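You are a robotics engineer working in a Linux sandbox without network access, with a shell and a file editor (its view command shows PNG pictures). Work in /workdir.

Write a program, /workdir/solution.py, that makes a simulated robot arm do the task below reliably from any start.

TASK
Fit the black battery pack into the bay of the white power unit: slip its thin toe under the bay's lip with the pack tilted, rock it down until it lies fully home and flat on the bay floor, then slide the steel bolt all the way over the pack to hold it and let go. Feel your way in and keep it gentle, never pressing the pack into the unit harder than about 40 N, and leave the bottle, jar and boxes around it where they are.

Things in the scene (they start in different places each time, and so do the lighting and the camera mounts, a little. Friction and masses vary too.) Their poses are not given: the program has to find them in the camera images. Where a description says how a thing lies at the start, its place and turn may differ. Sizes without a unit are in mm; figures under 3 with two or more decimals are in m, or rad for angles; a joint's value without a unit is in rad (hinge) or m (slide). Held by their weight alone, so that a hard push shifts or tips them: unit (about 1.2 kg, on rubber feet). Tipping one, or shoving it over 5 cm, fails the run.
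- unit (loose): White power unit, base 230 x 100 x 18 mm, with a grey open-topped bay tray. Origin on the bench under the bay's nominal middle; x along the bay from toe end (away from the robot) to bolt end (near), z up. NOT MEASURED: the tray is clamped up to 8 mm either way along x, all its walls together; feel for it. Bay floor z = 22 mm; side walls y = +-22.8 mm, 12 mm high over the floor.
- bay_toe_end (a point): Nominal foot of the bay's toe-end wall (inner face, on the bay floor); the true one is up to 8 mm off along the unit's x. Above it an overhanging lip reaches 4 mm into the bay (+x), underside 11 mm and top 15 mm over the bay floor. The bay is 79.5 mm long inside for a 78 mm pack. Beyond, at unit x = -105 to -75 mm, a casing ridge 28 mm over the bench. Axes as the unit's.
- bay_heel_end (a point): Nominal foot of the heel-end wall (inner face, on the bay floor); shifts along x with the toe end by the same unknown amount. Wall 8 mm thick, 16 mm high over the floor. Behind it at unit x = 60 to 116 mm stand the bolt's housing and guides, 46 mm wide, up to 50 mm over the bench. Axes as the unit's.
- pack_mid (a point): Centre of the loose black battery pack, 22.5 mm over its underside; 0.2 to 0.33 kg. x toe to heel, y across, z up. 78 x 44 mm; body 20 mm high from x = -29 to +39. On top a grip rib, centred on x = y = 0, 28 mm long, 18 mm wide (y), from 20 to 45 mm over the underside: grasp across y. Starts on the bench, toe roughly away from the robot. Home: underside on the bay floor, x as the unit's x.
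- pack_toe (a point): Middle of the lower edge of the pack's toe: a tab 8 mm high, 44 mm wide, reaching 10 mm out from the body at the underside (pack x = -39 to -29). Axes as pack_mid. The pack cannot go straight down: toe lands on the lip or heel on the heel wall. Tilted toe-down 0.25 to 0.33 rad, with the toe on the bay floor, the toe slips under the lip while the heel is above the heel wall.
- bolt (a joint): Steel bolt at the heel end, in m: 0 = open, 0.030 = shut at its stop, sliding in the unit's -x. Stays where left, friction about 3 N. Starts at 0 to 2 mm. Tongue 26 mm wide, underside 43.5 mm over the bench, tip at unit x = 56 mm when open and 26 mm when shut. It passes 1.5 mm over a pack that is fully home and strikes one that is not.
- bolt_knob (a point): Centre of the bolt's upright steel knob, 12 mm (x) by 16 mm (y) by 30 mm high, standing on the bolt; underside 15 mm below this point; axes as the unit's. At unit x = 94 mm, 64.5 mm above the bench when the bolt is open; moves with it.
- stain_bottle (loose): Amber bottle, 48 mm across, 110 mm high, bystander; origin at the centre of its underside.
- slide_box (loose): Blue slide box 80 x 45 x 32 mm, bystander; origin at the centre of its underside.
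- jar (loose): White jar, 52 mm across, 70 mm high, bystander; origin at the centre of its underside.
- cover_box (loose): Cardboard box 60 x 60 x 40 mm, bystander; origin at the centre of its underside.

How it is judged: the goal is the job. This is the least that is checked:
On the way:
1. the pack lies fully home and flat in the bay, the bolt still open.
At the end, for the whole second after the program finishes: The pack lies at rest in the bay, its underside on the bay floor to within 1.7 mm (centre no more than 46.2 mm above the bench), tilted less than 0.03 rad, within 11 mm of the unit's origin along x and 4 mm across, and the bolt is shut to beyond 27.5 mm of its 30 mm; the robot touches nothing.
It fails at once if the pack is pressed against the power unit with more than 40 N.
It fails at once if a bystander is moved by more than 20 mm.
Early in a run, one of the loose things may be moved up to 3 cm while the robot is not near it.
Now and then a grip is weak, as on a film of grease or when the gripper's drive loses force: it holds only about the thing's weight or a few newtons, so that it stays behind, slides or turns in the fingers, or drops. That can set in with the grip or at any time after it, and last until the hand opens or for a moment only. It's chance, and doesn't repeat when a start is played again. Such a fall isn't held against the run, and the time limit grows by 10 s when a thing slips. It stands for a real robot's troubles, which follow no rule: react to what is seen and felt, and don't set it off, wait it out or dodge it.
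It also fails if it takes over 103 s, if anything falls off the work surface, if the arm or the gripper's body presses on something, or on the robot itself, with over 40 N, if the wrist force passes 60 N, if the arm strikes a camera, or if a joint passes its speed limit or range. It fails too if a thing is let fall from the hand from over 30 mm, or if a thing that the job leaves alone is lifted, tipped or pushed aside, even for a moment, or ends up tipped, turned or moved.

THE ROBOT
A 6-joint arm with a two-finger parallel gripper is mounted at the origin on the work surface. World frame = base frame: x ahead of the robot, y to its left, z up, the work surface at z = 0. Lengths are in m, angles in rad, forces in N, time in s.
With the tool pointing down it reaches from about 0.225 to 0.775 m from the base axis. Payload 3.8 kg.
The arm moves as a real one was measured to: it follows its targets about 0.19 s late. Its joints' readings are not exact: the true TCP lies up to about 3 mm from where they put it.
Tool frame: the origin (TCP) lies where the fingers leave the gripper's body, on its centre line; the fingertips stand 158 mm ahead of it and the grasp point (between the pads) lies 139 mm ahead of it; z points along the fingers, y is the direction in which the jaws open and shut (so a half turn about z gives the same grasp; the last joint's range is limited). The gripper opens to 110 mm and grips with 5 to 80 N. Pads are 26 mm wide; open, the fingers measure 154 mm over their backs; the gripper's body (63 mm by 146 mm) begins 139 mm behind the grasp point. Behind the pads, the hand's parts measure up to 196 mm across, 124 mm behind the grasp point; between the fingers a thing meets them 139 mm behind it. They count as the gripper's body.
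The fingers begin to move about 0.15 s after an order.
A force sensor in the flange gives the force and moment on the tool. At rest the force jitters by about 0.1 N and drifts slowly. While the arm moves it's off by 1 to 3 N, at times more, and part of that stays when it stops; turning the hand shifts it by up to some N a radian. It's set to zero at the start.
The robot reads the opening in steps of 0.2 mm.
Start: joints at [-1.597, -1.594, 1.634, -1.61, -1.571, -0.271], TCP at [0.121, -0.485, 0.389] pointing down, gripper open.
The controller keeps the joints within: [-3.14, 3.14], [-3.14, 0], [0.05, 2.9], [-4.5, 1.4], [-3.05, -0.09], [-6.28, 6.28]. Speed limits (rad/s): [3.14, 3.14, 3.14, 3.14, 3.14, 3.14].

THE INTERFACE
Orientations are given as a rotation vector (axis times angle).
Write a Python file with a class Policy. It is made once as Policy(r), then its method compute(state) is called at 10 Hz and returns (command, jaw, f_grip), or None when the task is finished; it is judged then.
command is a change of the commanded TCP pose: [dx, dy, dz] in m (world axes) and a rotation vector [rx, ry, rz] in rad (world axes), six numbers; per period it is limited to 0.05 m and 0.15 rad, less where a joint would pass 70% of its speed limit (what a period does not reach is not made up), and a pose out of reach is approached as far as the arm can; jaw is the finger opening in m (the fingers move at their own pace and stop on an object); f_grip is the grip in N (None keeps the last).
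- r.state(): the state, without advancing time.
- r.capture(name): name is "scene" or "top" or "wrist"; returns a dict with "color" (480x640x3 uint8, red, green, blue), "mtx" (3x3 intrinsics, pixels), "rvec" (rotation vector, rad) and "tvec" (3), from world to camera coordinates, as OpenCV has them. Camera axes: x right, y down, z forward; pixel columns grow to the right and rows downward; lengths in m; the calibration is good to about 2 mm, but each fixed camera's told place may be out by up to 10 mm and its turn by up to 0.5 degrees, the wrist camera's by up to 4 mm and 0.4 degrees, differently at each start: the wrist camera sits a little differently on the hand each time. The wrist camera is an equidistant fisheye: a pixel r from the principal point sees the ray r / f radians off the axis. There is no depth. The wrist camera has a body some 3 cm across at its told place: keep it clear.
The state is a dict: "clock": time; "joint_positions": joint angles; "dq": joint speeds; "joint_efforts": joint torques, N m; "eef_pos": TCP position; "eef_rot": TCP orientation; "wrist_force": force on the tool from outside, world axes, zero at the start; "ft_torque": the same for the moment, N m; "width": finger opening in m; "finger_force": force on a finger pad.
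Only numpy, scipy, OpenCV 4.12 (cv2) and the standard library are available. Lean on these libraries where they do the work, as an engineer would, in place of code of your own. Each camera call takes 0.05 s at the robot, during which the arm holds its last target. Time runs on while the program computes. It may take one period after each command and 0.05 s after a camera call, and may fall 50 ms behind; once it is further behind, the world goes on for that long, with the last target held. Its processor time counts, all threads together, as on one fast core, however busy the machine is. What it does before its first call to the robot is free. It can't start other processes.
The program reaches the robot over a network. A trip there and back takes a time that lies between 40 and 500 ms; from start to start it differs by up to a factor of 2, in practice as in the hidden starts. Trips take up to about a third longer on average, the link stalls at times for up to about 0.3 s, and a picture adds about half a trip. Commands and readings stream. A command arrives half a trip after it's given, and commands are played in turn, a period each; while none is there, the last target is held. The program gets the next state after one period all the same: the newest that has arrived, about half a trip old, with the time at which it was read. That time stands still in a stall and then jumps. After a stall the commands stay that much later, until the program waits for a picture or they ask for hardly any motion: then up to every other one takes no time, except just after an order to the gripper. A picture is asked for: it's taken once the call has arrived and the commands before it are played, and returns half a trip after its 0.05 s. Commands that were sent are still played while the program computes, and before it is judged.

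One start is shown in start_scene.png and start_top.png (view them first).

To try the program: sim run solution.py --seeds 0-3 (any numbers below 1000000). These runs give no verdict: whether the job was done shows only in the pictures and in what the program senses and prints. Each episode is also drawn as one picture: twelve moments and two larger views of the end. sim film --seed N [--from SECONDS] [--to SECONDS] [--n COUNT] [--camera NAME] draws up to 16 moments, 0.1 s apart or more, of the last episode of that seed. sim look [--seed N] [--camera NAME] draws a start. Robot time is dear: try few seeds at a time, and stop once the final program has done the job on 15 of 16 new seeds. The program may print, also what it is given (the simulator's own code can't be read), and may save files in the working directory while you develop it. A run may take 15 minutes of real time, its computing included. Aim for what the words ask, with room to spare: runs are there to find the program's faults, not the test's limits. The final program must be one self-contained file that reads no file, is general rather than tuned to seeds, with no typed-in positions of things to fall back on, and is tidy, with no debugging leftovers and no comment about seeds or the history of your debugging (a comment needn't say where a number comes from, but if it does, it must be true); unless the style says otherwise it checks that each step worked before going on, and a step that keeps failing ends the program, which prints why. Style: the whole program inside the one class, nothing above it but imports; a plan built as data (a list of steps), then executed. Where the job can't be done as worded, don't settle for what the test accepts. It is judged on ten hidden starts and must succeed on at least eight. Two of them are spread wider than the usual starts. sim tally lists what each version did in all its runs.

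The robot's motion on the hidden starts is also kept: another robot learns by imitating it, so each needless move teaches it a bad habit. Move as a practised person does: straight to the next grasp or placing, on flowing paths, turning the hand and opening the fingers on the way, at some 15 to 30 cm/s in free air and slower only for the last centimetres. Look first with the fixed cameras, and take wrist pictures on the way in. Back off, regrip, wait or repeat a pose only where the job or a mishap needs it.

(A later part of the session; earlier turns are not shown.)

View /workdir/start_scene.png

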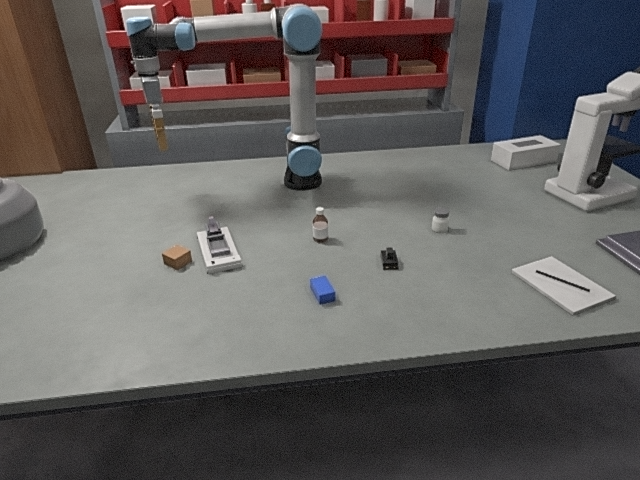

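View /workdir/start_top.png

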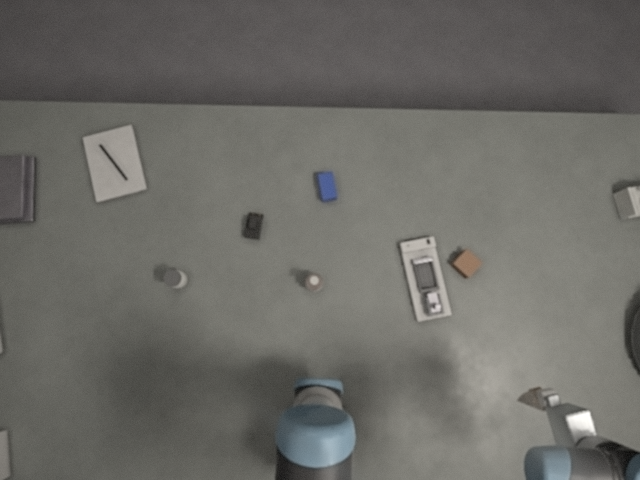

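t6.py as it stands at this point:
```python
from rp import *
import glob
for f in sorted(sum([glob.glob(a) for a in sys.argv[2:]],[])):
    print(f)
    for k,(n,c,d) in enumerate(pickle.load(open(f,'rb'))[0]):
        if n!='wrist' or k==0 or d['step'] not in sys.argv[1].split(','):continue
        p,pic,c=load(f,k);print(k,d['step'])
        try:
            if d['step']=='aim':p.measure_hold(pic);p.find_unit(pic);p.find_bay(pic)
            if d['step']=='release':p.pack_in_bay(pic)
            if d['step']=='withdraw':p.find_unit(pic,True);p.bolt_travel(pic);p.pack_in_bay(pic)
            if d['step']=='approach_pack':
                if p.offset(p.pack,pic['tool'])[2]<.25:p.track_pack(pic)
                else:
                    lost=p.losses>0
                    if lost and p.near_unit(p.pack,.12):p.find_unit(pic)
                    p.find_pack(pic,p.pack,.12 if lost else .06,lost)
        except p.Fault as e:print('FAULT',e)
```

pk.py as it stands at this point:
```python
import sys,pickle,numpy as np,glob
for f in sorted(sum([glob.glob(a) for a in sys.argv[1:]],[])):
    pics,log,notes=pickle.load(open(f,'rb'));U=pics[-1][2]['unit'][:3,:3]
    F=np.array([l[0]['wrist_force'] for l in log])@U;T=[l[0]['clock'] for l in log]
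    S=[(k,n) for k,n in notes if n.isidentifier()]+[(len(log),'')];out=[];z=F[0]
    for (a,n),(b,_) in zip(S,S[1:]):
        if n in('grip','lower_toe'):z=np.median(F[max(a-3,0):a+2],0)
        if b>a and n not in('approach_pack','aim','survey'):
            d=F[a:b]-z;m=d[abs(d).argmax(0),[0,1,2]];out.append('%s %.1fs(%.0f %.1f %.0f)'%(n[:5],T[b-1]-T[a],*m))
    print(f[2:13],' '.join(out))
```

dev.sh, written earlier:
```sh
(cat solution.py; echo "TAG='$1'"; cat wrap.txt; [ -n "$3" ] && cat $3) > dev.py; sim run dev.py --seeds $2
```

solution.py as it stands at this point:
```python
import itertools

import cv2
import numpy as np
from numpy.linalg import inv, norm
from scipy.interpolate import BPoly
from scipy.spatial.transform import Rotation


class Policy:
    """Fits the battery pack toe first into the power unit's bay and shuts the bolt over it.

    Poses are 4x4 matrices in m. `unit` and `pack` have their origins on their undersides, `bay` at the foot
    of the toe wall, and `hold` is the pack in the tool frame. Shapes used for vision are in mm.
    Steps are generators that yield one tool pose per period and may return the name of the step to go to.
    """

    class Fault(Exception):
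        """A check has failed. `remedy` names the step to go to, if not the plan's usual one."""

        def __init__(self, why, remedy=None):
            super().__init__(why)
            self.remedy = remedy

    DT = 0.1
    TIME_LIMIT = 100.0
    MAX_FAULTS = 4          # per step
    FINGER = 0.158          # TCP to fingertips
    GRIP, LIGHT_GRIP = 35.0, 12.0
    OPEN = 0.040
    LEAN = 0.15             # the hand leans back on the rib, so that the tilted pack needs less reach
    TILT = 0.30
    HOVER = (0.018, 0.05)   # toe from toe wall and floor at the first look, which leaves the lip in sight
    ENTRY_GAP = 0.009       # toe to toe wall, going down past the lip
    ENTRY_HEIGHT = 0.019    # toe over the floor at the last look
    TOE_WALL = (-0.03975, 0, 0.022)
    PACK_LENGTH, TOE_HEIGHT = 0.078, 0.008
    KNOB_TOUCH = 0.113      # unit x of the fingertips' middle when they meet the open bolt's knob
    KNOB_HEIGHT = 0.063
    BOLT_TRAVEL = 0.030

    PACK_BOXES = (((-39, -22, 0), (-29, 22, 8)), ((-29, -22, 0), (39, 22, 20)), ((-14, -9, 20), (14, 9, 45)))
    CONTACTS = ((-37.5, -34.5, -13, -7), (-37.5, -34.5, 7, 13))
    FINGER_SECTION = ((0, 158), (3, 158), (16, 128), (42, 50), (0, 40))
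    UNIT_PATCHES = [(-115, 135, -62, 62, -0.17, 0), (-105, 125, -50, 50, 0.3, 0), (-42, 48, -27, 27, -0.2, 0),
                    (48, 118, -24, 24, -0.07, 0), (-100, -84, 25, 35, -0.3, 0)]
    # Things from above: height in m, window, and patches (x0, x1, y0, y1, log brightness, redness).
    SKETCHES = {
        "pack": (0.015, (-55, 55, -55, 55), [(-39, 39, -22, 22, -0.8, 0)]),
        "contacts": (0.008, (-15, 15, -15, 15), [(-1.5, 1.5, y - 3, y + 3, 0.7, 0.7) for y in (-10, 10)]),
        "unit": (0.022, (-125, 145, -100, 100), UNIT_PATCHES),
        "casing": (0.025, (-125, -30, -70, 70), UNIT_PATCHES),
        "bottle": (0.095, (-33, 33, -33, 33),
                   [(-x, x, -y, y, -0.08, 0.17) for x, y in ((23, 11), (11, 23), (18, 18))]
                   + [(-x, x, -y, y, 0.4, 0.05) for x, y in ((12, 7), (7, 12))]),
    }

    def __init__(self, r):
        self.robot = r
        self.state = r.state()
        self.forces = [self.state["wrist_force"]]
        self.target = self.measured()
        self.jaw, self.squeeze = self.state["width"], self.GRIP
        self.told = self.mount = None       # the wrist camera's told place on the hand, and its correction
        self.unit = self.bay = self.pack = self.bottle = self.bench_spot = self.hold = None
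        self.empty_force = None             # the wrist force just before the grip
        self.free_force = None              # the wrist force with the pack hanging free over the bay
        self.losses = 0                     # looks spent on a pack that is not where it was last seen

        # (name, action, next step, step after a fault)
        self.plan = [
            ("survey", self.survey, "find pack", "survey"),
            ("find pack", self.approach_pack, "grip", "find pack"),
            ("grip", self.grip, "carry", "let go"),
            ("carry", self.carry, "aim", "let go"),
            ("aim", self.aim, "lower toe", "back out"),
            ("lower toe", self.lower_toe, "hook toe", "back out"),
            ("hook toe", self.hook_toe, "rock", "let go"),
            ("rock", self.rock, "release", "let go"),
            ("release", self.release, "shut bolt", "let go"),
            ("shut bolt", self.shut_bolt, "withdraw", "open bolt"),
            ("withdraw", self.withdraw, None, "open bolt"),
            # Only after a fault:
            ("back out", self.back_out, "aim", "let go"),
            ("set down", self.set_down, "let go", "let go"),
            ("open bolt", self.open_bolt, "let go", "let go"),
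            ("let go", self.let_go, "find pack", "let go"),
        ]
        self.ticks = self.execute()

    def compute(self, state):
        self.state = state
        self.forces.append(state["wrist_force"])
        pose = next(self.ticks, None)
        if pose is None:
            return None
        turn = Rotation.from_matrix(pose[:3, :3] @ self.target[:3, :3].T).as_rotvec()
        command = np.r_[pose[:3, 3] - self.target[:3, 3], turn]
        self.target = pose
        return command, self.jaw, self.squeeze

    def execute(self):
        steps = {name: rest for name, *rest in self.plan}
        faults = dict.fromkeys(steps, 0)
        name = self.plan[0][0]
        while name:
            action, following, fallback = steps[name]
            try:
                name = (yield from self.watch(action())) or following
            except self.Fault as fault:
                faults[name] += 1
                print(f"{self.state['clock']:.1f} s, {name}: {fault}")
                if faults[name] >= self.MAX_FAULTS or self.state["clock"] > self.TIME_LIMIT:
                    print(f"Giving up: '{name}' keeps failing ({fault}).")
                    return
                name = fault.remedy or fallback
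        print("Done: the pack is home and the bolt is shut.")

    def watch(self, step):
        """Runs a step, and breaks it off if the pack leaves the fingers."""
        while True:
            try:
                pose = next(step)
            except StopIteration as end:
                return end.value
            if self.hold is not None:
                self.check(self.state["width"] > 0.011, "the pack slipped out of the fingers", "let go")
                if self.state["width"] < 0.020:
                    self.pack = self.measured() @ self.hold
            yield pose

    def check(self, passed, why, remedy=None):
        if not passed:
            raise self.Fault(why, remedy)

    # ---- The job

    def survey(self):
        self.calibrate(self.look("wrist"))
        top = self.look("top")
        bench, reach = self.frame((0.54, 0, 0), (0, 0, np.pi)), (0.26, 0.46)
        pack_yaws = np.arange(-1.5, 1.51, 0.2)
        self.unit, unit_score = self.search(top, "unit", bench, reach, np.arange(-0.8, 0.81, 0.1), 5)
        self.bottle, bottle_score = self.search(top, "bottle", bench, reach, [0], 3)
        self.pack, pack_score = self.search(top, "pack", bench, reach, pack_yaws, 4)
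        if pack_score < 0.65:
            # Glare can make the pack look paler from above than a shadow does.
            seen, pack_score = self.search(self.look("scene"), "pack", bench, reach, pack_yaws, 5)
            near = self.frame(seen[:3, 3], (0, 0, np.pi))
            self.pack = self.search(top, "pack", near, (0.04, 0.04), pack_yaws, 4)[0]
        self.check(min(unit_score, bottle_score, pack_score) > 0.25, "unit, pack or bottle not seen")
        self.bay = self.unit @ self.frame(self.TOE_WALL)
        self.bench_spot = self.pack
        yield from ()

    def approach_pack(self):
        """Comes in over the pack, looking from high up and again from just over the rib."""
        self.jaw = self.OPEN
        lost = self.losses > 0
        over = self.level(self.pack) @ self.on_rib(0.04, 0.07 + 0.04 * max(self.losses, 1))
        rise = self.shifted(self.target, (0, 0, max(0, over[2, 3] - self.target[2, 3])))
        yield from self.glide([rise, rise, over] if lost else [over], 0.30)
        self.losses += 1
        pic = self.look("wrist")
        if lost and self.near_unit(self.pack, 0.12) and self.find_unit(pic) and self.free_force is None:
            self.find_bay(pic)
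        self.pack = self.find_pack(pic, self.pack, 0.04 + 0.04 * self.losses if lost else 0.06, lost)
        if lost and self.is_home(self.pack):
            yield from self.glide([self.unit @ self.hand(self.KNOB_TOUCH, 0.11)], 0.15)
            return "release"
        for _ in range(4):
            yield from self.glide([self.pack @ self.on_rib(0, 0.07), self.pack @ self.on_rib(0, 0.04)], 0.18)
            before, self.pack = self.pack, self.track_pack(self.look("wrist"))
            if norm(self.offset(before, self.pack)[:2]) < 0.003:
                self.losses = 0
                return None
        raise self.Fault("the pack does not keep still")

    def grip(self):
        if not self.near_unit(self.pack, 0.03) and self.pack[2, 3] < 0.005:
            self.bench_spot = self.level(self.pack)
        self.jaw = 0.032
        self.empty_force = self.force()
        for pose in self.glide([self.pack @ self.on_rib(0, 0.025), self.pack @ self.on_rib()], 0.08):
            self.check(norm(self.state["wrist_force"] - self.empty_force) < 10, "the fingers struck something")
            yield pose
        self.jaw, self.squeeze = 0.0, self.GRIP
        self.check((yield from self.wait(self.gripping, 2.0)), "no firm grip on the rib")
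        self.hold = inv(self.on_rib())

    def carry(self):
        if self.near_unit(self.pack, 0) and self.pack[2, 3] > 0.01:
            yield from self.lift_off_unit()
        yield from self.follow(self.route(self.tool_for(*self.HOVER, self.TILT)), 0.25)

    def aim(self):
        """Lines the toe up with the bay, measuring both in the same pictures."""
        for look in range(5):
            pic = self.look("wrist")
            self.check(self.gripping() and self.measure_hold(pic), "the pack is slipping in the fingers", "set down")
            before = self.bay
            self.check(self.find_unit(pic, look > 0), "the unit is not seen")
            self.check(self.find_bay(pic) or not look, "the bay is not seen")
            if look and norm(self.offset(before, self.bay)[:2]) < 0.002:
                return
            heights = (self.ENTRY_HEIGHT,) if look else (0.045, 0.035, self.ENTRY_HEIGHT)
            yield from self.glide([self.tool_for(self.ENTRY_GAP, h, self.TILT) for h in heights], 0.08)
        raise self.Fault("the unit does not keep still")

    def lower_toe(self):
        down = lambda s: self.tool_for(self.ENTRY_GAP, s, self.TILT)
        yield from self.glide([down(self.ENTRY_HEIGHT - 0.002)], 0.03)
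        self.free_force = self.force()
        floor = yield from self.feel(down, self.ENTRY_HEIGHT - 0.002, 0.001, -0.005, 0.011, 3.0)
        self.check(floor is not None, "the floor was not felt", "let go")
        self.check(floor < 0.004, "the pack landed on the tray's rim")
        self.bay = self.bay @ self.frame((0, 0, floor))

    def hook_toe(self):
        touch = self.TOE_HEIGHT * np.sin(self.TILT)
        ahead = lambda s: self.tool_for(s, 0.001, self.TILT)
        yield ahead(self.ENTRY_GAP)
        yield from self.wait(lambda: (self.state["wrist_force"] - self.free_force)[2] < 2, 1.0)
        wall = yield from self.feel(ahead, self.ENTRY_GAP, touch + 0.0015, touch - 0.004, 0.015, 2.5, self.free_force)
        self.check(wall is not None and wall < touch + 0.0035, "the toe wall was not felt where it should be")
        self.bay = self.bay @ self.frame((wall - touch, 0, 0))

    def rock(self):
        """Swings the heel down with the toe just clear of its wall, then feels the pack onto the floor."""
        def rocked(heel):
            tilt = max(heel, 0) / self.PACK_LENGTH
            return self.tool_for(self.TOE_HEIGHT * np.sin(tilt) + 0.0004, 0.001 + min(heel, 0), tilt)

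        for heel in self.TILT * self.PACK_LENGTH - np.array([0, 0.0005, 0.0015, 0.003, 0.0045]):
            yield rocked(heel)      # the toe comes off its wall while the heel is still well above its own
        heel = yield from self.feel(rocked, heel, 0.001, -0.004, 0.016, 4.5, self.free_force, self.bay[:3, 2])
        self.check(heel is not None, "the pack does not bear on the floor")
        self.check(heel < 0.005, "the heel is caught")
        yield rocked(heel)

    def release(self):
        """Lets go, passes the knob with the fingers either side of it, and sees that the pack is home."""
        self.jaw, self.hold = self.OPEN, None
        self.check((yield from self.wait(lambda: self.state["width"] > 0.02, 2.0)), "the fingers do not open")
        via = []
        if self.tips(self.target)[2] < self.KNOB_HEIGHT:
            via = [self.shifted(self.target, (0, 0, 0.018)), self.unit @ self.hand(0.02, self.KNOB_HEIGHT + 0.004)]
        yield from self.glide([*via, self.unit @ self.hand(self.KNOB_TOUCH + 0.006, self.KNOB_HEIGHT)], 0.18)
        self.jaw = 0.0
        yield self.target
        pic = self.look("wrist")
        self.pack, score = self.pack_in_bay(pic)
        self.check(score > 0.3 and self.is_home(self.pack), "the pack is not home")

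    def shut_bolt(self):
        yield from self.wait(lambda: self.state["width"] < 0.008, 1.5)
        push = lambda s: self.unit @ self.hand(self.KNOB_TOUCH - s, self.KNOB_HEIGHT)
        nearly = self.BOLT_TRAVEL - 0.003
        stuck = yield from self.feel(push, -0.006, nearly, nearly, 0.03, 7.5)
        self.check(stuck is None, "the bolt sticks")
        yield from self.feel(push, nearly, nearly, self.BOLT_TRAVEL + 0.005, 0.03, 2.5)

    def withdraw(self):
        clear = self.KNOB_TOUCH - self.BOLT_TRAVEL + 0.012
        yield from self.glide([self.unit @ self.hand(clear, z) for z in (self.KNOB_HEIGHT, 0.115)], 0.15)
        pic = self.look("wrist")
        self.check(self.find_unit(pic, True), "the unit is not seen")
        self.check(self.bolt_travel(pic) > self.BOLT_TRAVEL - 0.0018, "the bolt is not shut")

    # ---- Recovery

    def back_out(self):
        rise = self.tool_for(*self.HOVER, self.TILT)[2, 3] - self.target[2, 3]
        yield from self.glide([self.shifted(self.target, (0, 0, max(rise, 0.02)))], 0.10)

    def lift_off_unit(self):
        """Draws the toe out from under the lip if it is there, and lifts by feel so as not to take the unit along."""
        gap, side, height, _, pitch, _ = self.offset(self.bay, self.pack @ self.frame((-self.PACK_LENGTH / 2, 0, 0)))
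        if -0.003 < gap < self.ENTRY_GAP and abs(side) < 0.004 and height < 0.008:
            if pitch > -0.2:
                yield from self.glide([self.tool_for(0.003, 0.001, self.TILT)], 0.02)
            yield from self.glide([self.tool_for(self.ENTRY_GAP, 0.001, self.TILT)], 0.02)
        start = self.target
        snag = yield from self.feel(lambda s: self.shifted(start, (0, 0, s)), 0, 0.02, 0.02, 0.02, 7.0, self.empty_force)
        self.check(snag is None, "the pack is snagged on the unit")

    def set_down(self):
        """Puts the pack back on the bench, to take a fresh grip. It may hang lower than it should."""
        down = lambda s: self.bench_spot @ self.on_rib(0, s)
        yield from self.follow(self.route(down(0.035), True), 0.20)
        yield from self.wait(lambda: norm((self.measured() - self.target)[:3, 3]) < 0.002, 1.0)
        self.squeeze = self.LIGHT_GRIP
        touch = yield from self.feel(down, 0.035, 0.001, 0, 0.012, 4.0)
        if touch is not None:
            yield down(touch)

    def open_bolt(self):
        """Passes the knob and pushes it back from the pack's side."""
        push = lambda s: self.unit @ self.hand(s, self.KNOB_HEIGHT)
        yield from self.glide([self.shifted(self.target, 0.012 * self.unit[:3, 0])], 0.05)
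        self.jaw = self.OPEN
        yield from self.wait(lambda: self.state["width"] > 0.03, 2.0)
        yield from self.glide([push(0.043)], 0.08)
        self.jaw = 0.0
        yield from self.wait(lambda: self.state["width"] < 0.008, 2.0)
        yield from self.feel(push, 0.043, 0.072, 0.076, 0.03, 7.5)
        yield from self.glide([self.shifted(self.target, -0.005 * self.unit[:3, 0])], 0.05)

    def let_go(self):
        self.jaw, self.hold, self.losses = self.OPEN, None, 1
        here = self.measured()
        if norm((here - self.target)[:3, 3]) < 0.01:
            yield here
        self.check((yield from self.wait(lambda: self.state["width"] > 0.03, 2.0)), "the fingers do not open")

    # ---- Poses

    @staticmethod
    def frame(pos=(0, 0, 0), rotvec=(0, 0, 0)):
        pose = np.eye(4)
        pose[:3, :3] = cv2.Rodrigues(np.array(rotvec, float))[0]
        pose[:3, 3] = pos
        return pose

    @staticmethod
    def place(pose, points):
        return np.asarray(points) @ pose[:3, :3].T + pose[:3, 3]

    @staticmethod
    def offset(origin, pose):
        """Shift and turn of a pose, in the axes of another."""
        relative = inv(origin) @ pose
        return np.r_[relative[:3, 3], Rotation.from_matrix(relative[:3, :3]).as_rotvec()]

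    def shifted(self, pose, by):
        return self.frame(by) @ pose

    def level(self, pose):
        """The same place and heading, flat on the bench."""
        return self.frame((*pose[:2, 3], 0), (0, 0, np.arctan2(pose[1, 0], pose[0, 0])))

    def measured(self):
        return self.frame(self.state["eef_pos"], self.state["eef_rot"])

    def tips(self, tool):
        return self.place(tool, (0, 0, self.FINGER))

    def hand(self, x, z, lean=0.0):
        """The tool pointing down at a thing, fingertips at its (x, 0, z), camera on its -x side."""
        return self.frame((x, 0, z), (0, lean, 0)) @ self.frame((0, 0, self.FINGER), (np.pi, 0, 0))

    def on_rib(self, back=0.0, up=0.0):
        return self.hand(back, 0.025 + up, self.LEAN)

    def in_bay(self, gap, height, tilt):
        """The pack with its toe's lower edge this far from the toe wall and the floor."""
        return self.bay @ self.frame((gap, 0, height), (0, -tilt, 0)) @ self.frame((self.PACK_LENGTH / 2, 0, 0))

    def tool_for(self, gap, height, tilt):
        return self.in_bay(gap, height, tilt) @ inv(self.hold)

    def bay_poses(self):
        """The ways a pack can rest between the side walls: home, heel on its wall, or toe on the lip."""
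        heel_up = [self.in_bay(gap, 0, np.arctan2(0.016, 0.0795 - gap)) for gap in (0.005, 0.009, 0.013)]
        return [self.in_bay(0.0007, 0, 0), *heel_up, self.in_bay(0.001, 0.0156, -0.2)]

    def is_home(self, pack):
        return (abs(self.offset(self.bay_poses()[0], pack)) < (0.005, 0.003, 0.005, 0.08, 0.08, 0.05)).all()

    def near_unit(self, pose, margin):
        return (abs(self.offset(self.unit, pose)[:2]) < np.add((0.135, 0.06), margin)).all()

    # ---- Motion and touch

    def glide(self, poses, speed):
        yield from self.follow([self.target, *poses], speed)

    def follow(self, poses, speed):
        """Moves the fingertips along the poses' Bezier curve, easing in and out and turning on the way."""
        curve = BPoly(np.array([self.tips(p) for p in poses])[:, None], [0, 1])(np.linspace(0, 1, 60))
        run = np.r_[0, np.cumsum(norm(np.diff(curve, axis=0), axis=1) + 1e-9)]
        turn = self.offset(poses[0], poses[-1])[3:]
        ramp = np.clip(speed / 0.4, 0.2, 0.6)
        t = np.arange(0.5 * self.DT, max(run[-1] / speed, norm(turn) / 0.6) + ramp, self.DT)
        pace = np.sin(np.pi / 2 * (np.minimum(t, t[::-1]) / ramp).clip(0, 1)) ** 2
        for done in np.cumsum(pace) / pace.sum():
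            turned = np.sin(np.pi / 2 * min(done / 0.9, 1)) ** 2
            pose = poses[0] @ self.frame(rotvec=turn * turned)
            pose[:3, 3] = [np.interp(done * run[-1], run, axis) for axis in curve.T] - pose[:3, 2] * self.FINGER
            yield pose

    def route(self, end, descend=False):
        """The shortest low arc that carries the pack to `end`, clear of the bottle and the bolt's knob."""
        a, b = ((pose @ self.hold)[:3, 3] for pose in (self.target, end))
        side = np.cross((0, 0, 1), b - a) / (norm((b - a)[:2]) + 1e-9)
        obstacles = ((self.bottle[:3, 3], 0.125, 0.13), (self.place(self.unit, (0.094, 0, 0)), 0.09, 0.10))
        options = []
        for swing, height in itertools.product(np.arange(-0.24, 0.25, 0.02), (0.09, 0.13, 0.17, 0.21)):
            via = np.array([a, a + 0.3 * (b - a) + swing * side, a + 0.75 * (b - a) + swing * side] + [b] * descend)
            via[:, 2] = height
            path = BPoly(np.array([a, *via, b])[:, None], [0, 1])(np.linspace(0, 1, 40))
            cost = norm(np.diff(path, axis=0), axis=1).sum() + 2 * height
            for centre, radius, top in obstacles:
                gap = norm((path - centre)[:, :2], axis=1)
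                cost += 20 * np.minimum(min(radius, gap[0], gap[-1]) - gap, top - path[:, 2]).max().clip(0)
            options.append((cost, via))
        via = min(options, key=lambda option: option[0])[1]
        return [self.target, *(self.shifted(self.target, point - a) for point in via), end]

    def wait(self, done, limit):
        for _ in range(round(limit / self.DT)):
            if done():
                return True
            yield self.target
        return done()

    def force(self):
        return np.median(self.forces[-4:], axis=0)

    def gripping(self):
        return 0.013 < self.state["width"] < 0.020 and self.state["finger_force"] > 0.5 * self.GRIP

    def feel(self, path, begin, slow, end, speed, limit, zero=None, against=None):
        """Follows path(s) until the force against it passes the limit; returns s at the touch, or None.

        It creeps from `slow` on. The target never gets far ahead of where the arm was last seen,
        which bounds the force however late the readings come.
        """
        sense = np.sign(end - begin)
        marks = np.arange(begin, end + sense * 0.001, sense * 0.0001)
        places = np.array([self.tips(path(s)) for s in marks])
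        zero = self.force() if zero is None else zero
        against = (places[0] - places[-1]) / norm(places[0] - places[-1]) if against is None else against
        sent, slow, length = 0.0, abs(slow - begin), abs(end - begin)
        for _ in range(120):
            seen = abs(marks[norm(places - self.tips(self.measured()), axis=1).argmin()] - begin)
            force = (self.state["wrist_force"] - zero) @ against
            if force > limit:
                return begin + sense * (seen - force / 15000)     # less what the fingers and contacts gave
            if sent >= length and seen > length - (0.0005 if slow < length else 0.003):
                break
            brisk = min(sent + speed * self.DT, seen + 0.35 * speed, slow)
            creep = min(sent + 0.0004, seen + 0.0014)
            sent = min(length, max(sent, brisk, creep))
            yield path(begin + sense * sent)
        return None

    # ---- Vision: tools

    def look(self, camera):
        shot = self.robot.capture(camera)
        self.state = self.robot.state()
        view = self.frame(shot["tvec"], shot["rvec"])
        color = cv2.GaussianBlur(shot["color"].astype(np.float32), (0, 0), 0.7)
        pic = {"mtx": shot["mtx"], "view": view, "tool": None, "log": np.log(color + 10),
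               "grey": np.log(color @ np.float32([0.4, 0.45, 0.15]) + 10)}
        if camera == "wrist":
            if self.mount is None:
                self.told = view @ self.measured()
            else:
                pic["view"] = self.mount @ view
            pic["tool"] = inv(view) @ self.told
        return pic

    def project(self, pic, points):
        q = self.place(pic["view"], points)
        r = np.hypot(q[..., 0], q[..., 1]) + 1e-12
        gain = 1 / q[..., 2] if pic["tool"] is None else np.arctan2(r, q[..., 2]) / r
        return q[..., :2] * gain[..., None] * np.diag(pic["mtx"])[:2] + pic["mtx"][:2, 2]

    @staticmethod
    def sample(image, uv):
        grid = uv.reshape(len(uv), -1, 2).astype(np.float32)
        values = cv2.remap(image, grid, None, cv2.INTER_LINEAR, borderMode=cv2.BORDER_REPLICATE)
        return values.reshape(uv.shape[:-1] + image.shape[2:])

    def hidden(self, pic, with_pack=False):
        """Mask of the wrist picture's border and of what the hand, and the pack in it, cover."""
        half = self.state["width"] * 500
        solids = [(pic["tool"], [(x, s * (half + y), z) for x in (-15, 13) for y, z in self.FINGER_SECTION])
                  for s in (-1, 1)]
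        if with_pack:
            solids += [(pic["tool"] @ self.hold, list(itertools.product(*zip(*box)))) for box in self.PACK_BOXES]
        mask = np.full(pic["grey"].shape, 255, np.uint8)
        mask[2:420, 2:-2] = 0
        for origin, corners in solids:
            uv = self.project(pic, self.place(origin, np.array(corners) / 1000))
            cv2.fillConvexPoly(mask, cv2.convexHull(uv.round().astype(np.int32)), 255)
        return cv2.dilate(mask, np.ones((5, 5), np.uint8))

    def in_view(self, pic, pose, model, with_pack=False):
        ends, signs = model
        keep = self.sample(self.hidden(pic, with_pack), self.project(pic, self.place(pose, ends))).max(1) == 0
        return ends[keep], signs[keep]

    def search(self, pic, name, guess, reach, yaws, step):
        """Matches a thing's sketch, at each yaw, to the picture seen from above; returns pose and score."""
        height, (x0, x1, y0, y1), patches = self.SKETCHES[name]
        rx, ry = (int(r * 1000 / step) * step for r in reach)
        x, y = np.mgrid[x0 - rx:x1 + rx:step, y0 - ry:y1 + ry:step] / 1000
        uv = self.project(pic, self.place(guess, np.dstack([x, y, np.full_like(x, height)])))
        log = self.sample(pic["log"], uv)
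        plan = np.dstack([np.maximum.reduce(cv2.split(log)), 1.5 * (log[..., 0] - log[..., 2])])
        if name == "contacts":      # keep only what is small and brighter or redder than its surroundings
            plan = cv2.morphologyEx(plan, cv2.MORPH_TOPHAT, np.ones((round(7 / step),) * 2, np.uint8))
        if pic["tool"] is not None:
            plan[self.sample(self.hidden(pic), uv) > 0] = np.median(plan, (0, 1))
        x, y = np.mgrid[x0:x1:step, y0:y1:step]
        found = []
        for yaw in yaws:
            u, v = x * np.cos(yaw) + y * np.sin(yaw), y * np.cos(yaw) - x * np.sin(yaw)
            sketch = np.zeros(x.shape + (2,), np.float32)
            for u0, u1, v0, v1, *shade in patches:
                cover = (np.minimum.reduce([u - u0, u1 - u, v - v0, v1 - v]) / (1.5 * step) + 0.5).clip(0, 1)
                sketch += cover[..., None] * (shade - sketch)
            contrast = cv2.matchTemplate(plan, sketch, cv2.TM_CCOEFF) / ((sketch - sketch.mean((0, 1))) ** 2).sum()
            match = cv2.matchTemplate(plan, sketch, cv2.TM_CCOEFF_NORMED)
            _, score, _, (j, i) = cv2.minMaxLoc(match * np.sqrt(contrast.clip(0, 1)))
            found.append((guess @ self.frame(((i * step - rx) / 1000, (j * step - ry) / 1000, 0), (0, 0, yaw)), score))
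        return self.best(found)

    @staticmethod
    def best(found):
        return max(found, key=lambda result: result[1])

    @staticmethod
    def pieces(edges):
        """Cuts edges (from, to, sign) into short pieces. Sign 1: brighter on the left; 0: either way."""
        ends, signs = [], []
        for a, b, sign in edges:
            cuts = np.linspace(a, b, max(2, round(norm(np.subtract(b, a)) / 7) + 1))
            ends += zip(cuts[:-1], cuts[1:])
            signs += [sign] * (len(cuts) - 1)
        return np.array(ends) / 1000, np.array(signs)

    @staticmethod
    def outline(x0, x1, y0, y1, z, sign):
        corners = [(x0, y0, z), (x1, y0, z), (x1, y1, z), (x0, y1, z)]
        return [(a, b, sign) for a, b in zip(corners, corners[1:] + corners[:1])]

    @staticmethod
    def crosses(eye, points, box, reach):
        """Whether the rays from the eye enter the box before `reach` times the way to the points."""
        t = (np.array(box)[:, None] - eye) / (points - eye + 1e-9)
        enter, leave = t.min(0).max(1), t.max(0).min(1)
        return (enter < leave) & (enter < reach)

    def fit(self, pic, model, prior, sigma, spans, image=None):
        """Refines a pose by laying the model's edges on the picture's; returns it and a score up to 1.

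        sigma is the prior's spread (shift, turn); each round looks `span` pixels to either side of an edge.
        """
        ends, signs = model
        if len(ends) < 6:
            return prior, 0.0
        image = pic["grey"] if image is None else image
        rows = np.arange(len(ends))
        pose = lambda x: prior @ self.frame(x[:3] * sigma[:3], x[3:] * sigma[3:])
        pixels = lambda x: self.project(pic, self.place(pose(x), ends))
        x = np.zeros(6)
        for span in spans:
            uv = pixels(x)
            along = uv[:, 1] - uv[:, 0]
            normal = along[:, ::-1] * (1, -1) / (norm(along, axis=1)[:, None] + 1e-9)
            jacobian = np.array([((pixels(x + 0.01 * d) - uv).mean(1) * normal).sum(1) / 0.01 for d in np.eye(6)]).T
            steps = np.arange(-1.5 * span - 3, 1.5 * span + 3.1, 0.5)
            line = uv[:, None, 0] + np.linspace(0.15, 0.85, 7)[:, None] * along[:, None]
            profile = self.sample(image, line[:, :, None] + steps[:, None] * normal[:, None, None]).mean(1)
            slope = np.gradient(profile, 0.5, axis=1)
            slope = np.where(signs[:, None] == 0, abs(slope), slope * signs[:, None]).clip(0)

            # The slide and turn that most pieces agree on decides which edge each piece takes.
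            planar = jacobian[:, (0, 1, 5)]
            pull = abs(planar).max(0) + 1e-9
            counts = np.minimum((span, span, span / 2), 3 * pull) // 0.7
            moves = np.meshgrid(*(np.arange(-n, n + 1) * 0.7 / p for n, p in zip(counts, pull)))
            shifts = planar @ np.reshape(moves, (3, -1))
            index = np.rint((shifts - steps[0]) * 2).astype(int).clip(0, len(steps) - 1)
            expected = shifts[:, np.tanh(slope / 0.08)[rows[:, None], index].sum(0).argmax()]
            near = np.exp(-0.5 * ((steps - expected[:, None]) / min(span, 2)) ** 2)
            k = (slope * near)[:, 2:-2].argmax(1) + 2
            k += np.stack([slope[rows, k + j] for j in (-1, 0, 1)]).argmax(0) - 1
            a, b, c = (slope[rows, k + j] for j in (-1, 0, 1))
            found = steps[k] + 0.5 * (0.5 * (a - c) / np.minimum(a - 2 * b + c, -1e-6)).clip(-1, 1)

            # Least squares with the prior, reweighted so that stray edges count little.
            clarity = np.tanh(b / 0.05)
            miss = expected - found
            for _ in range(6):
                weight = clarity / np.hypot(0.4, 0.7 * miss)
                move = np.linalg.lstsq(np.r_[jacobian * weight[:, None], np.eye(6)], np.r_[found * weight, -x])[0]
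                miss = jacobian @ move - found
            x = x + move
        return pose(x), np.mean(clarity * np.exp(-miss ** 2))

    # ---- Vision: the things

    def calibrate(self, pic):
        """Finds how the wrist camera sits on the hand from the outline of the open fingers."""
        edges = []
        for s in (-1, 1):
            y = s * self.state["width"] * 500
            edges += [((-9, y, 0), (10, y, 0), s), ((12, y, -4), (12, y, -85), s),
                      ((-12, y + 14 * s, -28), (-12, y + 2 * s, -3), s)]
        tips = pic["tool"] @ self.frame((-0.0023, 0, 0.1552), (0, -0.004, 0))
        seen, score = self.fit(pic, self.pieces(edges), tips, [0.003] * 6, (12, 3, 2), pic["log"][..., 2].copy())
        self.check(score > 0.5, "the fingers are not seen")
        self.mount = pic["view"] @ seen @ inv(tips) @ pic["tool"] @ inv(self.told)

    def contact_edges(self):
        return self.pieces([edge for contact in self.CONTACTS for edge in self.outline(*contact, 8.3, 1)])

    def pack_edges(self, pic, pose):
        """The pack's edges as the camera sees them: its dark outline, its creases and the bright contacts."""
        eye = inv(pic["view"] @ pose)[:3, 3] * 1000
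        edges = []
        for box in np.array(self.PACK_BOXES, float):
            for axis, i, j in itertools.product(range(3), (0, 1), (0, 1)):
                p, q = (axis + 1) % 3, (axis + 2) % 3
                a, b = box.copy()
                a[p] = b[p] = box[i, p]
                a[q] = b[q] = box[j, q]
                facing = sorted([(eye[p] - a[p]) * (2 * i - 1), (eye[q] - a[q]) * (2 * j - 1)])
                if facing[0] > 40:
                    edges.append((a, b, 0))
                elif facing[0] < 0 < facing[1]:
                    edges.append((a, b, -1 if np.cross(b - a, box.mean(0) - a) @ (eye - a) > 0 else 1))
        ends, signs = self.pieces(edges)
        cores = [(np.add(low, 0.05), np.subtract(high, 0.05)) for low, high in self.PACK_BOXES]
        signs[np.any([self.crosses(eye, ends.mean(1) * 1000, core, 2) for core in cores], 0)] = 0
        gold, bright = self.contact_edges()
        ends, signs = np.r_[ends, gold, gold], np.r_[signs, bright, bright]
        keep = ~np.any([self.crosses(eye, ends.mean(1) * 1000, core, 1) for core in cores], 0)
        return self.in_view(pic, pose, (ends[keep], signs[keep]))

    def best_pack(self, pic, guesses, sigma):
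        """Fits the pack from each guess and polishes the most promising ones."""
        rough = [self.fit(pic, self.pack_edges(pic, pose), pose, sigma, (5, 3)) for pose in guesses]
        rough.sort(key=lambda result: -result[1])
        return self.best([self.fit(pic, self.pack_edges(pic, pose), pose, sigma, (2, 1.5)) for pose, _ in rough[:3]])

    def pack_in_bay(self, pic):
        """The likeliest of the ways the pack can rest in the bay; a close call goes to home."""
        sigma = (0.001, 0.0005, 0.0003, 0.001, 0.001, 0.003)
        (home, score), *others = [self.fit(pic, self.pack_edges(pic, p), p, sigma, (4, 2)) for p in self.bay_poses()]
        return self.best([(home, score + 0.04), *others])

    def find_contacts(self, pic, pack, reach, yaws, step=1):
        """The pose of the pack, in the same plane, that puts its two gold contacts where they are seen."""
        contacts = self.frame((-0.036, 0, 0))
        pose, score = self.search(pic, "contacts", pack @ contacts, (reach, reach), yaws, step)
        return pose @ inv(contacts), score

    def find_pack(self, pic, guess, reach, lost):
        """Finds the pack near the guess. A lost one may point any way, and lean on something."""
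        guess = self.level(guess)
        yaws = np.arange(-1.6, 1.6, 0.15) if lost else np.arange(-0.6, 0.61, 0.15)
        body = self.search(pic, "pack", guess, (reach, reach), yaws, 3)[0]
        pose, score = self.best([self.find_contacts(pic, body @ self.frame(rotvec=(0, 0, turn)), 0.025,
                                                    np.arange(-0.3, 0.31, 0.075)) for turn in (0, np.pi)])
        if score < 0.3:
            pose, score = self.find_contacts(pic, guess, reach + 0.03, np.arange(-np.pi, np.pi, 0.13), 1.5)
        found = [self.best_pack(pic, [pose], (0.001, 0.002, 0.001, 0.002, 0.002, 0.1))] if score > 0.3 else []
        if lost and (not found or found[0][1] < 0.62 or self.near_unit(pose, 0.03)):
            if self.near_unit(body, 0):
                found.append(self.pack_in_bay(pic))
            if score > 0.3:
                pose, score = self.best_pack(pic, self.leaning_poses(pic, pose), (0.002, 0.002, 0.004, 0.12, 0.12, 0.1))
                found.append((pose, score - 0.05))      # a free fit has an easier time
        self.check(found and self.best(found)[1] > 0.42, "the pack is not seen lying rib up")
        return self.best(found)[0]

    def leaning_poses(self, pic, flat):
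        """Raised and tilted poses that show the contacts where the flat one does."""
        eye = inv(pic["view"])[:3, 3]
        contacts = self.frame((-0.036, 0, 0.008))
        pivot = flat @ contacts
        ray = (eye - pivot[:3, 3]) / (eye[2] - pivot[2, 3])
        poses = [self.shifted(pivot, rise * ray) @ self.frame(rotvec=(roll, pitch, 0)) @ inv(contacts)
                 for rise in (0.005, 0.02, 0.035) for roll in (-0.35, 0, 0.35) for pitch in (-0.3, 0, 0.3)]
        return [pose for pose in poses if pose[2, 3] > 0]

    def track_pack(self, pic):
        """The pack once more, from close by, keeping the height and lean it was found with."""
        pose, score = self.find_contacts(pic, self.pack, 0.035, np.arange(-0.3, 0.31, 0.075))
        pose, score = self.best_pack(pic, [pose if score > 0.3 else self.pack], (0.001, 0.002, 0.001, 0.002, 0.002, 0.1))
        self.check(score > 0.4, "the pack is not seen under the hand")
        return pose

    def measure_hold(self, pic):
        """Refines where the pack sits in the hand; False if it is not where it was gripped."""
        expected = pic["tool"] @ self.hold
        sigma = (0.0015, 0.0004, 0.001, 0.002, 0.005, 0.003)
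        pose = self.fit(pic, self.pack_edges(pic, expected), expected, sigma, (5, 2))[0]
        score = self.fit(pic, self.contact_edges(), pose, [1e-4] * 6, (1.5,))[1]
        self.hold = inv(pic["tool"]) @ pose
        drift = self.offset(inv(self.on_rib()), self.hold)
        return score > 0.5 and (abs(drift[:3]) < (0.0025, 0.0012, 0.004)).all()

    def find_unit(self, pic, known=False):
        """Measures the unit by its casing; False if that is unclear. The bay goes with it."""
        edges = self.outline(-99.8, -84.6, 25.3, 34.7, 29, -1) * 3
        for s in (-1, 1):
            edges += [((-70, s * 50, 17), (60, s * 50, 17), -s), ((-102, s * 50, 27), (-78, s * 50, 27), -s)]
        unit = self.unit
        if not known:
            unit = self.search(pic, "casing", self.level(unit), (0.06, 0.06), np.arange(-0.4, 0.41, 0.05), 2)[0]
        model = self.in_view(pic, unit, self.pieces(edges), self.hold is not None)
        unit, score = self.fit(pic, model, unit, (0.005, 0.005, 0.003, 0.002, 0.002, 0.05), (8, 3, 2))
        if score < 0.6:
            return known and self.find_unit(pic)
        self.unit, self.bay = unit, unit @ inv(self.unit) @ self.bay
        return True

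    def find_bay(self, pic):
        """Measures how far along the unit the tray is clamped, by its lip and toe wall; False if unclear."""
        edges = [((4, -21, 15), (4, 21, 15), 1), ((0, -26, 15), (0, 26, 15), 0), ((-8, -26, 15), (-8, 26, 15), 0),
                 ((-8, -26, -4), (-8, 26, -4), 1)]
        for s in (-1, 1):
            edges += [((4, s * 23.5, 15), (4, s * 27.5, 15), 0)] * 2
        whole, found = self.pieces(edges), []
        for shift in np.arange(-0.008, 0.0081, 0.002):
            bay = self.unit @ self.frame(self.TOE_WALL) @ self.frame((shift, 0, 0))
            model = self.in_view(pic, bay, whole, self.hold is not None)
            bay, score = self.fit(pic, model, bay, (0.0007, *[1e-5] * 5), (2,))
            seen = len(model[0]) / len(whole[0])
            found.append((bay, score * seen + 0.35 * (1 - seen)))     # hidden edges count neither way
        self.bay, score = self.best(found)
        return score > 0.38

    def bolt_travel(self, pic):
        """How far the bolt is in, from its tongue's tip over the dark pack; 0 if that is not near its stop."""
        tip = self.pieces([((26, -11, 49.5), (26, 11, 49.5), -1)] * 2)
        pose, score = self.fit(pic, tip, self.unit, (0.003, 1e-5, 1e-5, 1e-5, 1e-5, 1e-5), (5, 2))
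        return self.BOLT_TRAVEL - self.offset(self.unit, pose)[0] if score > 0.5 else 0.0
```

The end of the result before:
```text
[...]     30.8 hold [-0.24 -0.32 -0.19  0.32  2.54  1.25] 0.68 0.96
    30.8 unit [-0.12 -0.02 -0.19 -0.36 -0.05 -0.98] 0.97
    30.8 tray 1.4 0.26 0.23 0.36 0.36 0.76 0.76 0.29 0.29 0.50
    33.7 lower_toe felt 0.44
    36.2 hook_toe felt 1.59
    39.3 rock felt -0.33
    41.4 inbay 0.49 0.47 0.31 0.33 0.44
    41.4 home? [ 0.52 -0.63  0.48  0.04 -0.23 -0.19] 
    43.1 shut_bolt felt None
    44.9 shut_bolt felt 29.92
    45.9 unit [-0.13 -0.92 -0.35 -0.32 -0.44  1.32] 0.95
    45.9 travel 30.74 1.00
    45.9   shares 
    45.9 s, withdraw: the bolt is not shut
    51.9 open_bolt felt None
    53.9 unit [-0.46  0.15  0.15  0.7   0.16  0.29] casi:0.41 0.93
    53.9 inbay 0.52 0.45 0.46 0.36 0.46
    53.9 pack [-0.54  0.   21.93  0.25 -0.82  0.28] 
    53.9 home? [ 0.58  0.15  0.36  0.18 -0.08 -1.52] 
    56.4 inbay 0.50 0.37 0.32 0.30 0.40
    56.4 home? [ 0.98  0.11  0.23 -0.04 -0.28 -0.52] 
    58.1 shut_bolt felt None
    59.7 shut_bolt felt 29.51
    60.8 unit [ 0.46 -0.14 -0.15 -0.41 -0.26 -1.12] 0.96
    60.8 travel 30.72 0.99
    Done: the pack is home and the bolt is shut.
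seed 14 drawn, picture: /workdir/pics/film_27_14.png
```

```bash
cd /workdir; python3 - <<'E'
s=open('solution.py').read()
def rep(a,b):
    global s
    assert s.count(a)==1,(a,s.count(a))
    s=s.replace(a,b)
rep('''self.lower_toe, "hook toe", "back out")''','''self.lower_toe, "hook toe", "set down")''')
rep('''"the pack landed on the tray's rim")''','''"the pack touched before its toe reached the floor")''')
rep('''        down = lambda s: self.bench_spot @ self.on_rib(0, s)
''','''        down = lambda s: self.bench_spot @ self.on_rib(0, s)
        if self.tips(self.target)[2] < 0.09:
            yield from self.back_out()
''')
rep('''        rise = self.shifted(self.target, (0, 0, max(0, over[2, 3] - self.target[2, 3])))
        yield from self.glide([rise, rise, over] if lost else [over], 0.30)
''','''        yield from self.glide([*self.way_to(over), over], 0.30)
''')
rep('''    def route(self''','''    def way_to(self, end):
        """Bezier points for the empty hand: up first if it is low, and wide of the robot's base."""
        a, b = self.tips(self.target), self.tips(end)
        if a[2] < b[2]:
            return [self.shifted(self.target, (0, 0, b[2] - a[2]))] * 2
        middle = (a + b) / 2
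        middle[:2] *= max(1, 0.42 / norm(middle[:2]))
        return [self.shifted(self.target, middle - a)]

    def route(self''')
a=s.index("        found = [self.best_pack(pic, [pose], (0.001");b=s.index("    def leaning_poses")
s=s[:a]+'''        if lost and self.near_unit(body, 0):
            resting, fit = self.pack_in_bay(pic, 0.08)
            if fit > 0.52:
                return resting
        self.check(score > 0.3, "the pack is not seen lying rib up")
        found = self.best_pack(pic, [pose], self.FLAT)
        if lost and (found[1] < 0.62 or self.near_unit(pose, 0.03)):
            leaning, fit = self.best_pack(pic, self.leaning_poses(pic, pose), (0.002, 0.002, 0.004, 0.12, 0.12, 0.1))
            found = self.best([found, (leaning, fit - 0.05)])       # a free fit has an easier time
        self.check(found[1] > 0.42, "the pack's edges are unclear")
        return found[0]

'''+s[b:]
rep("else self.pack], (0.001, 0.002, 0.001, 0.002, 0.002, 0.1))","else self.pack], self.FLAT)")
rep("    FINGER_SECTION","    FLAT = (0.001, 0.002, 0.001, 0.002, 0.002, 0.1)     # spread of a pack's pose once its contacts are found\n    FINGER_SECTION")
rep("def pack_in_bay(self, pic):","def pack_in_bay(self, pic, favour):")
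rep("a close call goes to home.","home gets `favour` added to its score.")
rep("score + 0.04)","score + favour)")
rep("self.pack_in_bay(pic)\n        self.check(score > 0.3","self.pack_in_bay(pic, 0.12)\n        self.check(score > 0.42")
rep('''        pose, score = self.find_contacts(pic, self.pack, 0.035, np.arange(-0.3, 0.31, 0.075))
        pose, score = self.best_pack(pic, [pose if score > 0.3 else''','''        pose, match = self.find_contacts(pic, self.pack, 0.035, np.arange(-0.3, 0.31, 0.075))
        pose, score = self.best_pack(pic, [pose if match > 0.3 else''')
open('solution.py','w').write(s)
w=open('wrap.txt').read().replace("def pack_in_bay(s,pic): o=super().pack_in_bay(pic)","def pack_in_bay(s,pic,f=0): o=super().pack_in_bay(pic,f)");open('wrap.txt','w').write(w)
E
python3 t6.py approach_pack 'd/k*' 'd/j[BF]*' 'd/iC*' | grep -E -A1 'inbay|FAULT'|cut -c1-110; bash dev.sh m 200-205 | cut -c1-130; python3 pk.py 'd/m_*'
```

```text
FAULT the pack is not seen under the hand
6 approach_pack
--
FAULT the pack is not seen under the hand
6 approach_pack
--
FAULT the pack is not seen under the hand
7 approach_pack
--
53.9 inbay 0.52 0.45 0.46 0.36 0.46
53.9 pack [-0.54  0.   21.93  0.25 -0.82  0.28] 
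seed 200: ran (25.77 s, 0.48 s of it while the program computed)
  peaks (forces smoothed over 0.04 s; joint_speed as a share of its limit): {'wrist_N': 14.66, 'joint_speed': 0.28}
  printed:
    /workdir/d/m_21800095.pkl
    4.1 pack [-15.28  21.23   1.66   0.21   1.68  83.43] pack:0.85 cont:0.51 cont:0.15 0.78 0.78
    5.5 track [ 0.13  0.46 -0.39 -2.29 -0.23  2.37] cont:0.73 0.79 0.80
    9.0 hold [ 0.19  0.06 -0.23  0.04  3.93 -1.48] 0.77 0.88
    9.0 unit [-2.79 -7.36  0.19  0.53  0.4   9.3 ] casi:0.47 0.95
    9.0 tray -1.7 0.17 0.41 0.73 0.81 0.88 0.27 0.03 0.35 0.36
    10.1 hold [-0.1   0.12  0.29  0.09 10.42 -1.73] 0.76 0.85
    10.1 unit [-0.    0.57  0.34  0.09  0.71  2.28] 0.93
    10.1 tray -2.0 0.37 0.36 0.84 0.83 0.83 0.35 0.33 0.36 0.63
    12.4 lower_toe felt 2.42
    14.7 hook_toe felt 2.18
    17.9 rock felt -0.82
    20.2 inbay 0.60 0.46 0.34 0.33 0.41
    20.2 home? [ 0.63 -0.45  0.52  0.28 -0.44 -0.93] 
    22.1 shut_bolt felt None
    23.4 shut_bolt felt 28.51
    24.4 unit [-0.75 -0.28  1.    0.27  0.25 -1.64] 0.97
    24.4 travel 29.67 1.00
    Done: the pack is home and the bolt is shut.
seed 201: ran (25.97 s, 0.33 s of it while the program computed)
  peaks (forces smoothed over 0.04 s; joint_speed as a share of its limit): {'wrist_N': 15.17, 'joint_speed': 0.22}
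  printed:
    /workdir/d/m_21800117.pkl
    3.6 pack [-2.77 10.27 -0.36  0.79 -0.08 14.76] pack:0.79 cont:0.52 cont:0.09 0.77 0.76
    4.8 track [20.82 -6.54 -1.24 -0.82  0.94  3.1 ] cont:0.66 0.81 0.83
    5.7 track [-0.03 -0.12  0.11 -0.39 -0.15 -1.29] cont:0.71 0.82 0.81
    9.9 hold [-0.14  0.44 -0.76 -0.06 -1.61 -0.72] 0.83 0.89
    9.9 unit [-1.08  5.   -0.5   0.51 -0.41 56.21] casi:0.67 0.97
    9.9 tray 7.4 0.37 0.36 0.35 0.24 0.36 0.46 0.47 0.75 0.76
    10.8 hold [-0.19  0.36 -0.25  0.21 -1.54 -1.78] 0.78 0.84
    10.8 unit [-0.14 -0.23 -0.16 -0.03  0.03 -1.85] 0.97
    10.8 tray 7.6 0.22 0.23 0.33 0.36 0.54 0.53 0.37 0.69 0.69
    13.4 lower_toe felt 0.76
    15.5 hook_toe felt 2.39
    18.5 rock felt -0.63
    20.5 inbay 0.59 0.42 0.39 0.27 0.34
    20.5 home? [ 0.19  0.31 -0.02 -0.16 -0.25 -0.31] 
    22.3 shut_bolt felt None
    23.6 shut_bolt felt 28.69
    24.6 unit [-0.37  0.26 -0.92  0.05 -0.35 -0.7 ] 0.98
    24.6 travel 29.94 0.99
    Done: the pack is home and the bolt is shut.
seed 202: ran (24.18 s, 0.29 s of it while the program computed)
  peaks (forces smoothed over 0.04 s; joint_speed as a share of its limit): {'wrist_N': 19.48, 'joint_speed': 0.21}
  printed:
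    /workdir/d/m_21800117.pkl
    3.9 pack [  3.78 -11.33   0.18   0.64   2.05  53.85] pack:0.70 cont:0.63 cont:0.07 0.67 0.68
    5.1 track [-0.58 -0.5   1.99  0.69 -0.49 -6.7 ] cont:0.70 0.64 0.70
    8.5 hold [ 0.17  0.01 -1.11  0.16  1.53  0.46] 0.76 0.86
    8.5 unit [ 26.98 -21.92   1.83   0.18  -0.3   14.88] casi:0.77 0.98
    8.5 tray 6.6 0.26 0.25 0.24 0.26 0.31 0.32 0.58 0.75 0.78
    9.6 hold [ 0.01  0.09 -1.1   0.27  1.43  1.22] 0.74 0.85
    9.6 unit [-0.01 -0.12  0.03 -0.81 -0.05  0.87] 0.97
    9.6 tray 6.5 0.23 0.23 0.26 0.24 0.43 0.52 0.57 0.71 0.70
    12.6 lower_toe felt -0.07
    14.4 hook_toe felt 2.49
    17.2 rock felt -0.64
    19.1 inbay 0.61 0.45 0.34 0.31 0.37
    19.1 home? [ 0.55 -0.65  0.12  0.21 -0.17 -0.04] 
    20.7 shut_bolt felt None
    21.9 shut_bolt felt 28.73
    22.8 unit [ 0.02 -0.3  -0.69 -0.23 -0.13  0.11] 0.95
    22.8 travel 30.03 0.99
    Done: the pack is home and the bolt is shut.
seed 203: ran (26.57 s, 0.44 s of it while the program computed)
  peaks (forces smoothed over 0.04 s; joint_speed as a share of its limit): {'wrist_N': 17.89, 'joint_speed': 0.23}
  printed:
    /workdir/d/m_21800214.pkl
    4.3 pack [ 14.57   0.75   1.27   0.92   2.03 -68.65] pack:0.83 cont:0.57 cont:0.08 0.79 0.79
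    5.6 track [ 0.11  0.48 -0.18 -2.08  0.53  2.91] cont:0.70 0.77 0.77
    9.1 hold [ 0.22  0.32 -0.71 -0.23 -0.7  -0.38] 0.72 0.91
    9.1 unit [-4.98 14.25  1.25  0.43  0.28 38.04] casi:0.72 0.95
    9.1 tray 6.6 0.42 0.41 0.42 0.30 0.30 0.44 0.41 0.78 0.79
    10.2 hold [ 0.11  0.18 -0.29 -0.11 -0.66 -1.11] 0.69 0.91
    10.2 unit [-0.07  0.42 -0.55  0.04  0.27  1.2 ] 0.90
    10.2 tray 6.7 0.34 0.36 0.37 0.32 0.33 0.42 0.40 0.81 0.80
    13.3 lower_toe felt 1.47
    15.8 hook_toe felt 2.28
    19.0 rock felt -0.58
    21.0 inbay 0.55 0.42 0.33 0.30 0.33
    21.0 home? [ 1.05  0.1   0.13 -0.13 -0.33 -0.08] 
    22.9 shut_bolt felt None
    24.0 shut_bolt felt 28.03
    25.2 unit [ 0.24 -0.04  0.37 -0.21  0.34 -0.94] 0.98
    25.2 travel 29.71 1.00
    Done: the pack is home and the bolt is shut.
seed 204: ran (24.0 s, 0.26 s of it while the program computed)
  peaks (forces smoothed over 0.04 s; joint_speed as a share of its limit): {'wrist_N': 10.22, 'joint_speed': 0.19}
  printed:
    /workdir/d/m_21828443.pkl
    3.3 pack [ 3.41 -8.47 -0.36  1.35 -2.62 48.58] pack:0.83 cont:0.56 cont:0.05 0.64 0.65
    4.5 track [-0.3   0.29  0.63  0.93  0.42  5.94] cont:0.63 0.80 0.80
    8.5 hold [-0.14 -0.62 -1.7   0.12 -2.63  0.73] 0.66 0.94
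    8.5 unit [12.84 -7.25 -0.81  0.08 -0.59 41.84] casi:0.59 0.97
    8.5 tray 3.9 0.34 0.20 0.24 0.25 0.25 0.50 0.51 0.48 0.25
    9.4 hold [-0.2  -0.59 -1.84  0.03 -3.92  0.79] 0.63 0.96
    9.4 unit [-0.15 -0.05 -0.34 -0.45  0.03 -0.23] 0.98
    9.4 tray 4.1 0.34 0.28 0.32 0.32 0.33 0.52 0.53 0.45 0.07
    12.0 lower_toe felt 0.67
    13.9 hook_toe felt 2.30
    16.6 rock felt -0.26
    18.5 inbay 0.67 0.50 0.34 0.35 0.42
    18.5 home? [-0.09 -0.6   0.33 -0.14 -0.12  2.08] 
    20.1 shut_bolt felt None
    21.6 shut_bolt felt 29.51
    22.6 unit [-0.57 -0.48 -0.9  -0.41 -0.31 -1.02] 0.97
    22.6 travel 30.38 0.99
    Done: the pack is home and the bolt is shut.
seed 205: ran (27.48 s, 0.68 s of it while the program computed)
  peaks (forces smoothed over 0.04 s; joint_speed as a share of its limit): {'wrist_N': 12.57, 'joint_speed': 0.28}
  printed:
    /workdir/d/m_21832801.pkl
    3.8   shares cont:0.27 cont:0.07 cont:0.33 0.27 0.27
    3.8 s, find pack: the pack's edges are unclear
    5.1 pack [ -7.05   1.59   0.13   0.77  -1.61 -12.11] pack:0.88 cont:0.31 cont:0.06 0.85 0.86
    5.1 home? [145.82 389.   -21.87   0.85  -1.57  87.89] 
    6.4 track [ 0.26  0.23 -0.72  0.16 -0.99  5.77] cont:0.37 0.78 0.78
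    10.8 hold [ 0.14  0.07  0.21  0.04 -1.52 -0.47] 0.68 0.88
    10.8 unit [ 15.29 -20.07  -0.13   0.01  -0.27  18.27] casi:0.55 0.97
    10.8 tray 7.3 0.34 0.23 0.26 0.28 0.27 0.29 0.31 0.64 0.56
    12.0 hold [ 0.07  0.06  0.67  0.21 -3.14 -0.17] 0.56 0.84
    12.0 unit [-0.24 -0.01  0.13 -0.36  0.67 -1.51] 0.95
    12.0 tray 7.3 0.32 0.26 0.28 0.29 0.30 0.41 0.41 0.64 0.64
    14.4 lower_toe felt 2.02
    16.6 hook_toe felt 2.27
    19.6 rock felt -0.45
    21.6 inbay 0.60 0.40 0.31 0.34 0.43
    21.6 home? [-0.39 -0.18  0.57  0.22  0.03 -0.63] 
    23.5 shut_bolt felt None
    25.0 shut_bolt felt 28.80
    26.1 unit [-0.59  0.02 -0.26 -0.28  0.24 -0.69] 0.96
    26.1 travel 29.74 0.91
    Done: the pack is home and the bolt is shut.
seed 200 drawn, picture: /workdir/pics/film_33_200.png
seed 201 drawn, picture: /workdir/pics/film_33_201.png
seed 202 drawn, picture: /workdir/pics/film_33_202.png
seed 203 drawn, picture: /workdir/pics/film_33_203.png
seed 204 drawn, picture: /workdir/pics/film_33_204.png
seed 205 drawn, picture: /workdir/pics/film_33_205.png
6 run
m_21800095. grip 1.0s(1 -1.1 3) carry 1.9s(2 -1.5 6) lower 2.2s(1 -1.0 5) hook_ 2.2s(3 -0.4 7) rock 3.2s(5 -1.0 10) relea 1.6s(7 1.4 13) shut_ 3.1s(6 -0.5 5) withd 0.5s(5 -1.2 4)
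m_21800117. grip 1.3s(3 -2.3 12) carry 2.4s(4 -3.5 14) lower 2.5s(-1 0.5 4) hook_ 2.0s(3 0.6 8) rock 3.0s(4 -0.6 12) relea 1.5s(4 0.8 15) shut_ 3.0s(6 0.7 6) withd 0.6s(9 0.6 7)
m_21800214. grip 1.1s(3 -0.9 7) carry 1.9s(4 1.8 9) lower 3.0s(1 1.0 4) hook_ 2.4s(3 1.0 7) rock 3.2s(7 1.6 11) relea 1.5s(10 2.8 16) shut_ 2.9s(6 1.0 5) withd 0.6s(10 1.0 7)
m_21828443. grip 1.0s(2 -0.6 6) carry 2.6s(3 1.8 7) lower 2.5s(2 -0.5 5) hook_ 1.8s(3 0.6 8) rock 2.7s(5 1.5 11) relea 1.4s(3 1.6 12) shut_ 3.0s(6 0.7 5) withd 0.7s(9 0.7 6)
m_21832801. grip 1.1s(3 -1.4 10) carry 2.8s(4 1.7 12) lower 2.3s(2 0.8 6) hook_ 2.2s(3 1.5 9) rock 2.9s(4 1.0 9) relea 1.5s(4 1.8 12) shut_ 3.3s(7 0.8 6) withd 0.7s(10 1.1 7)
```

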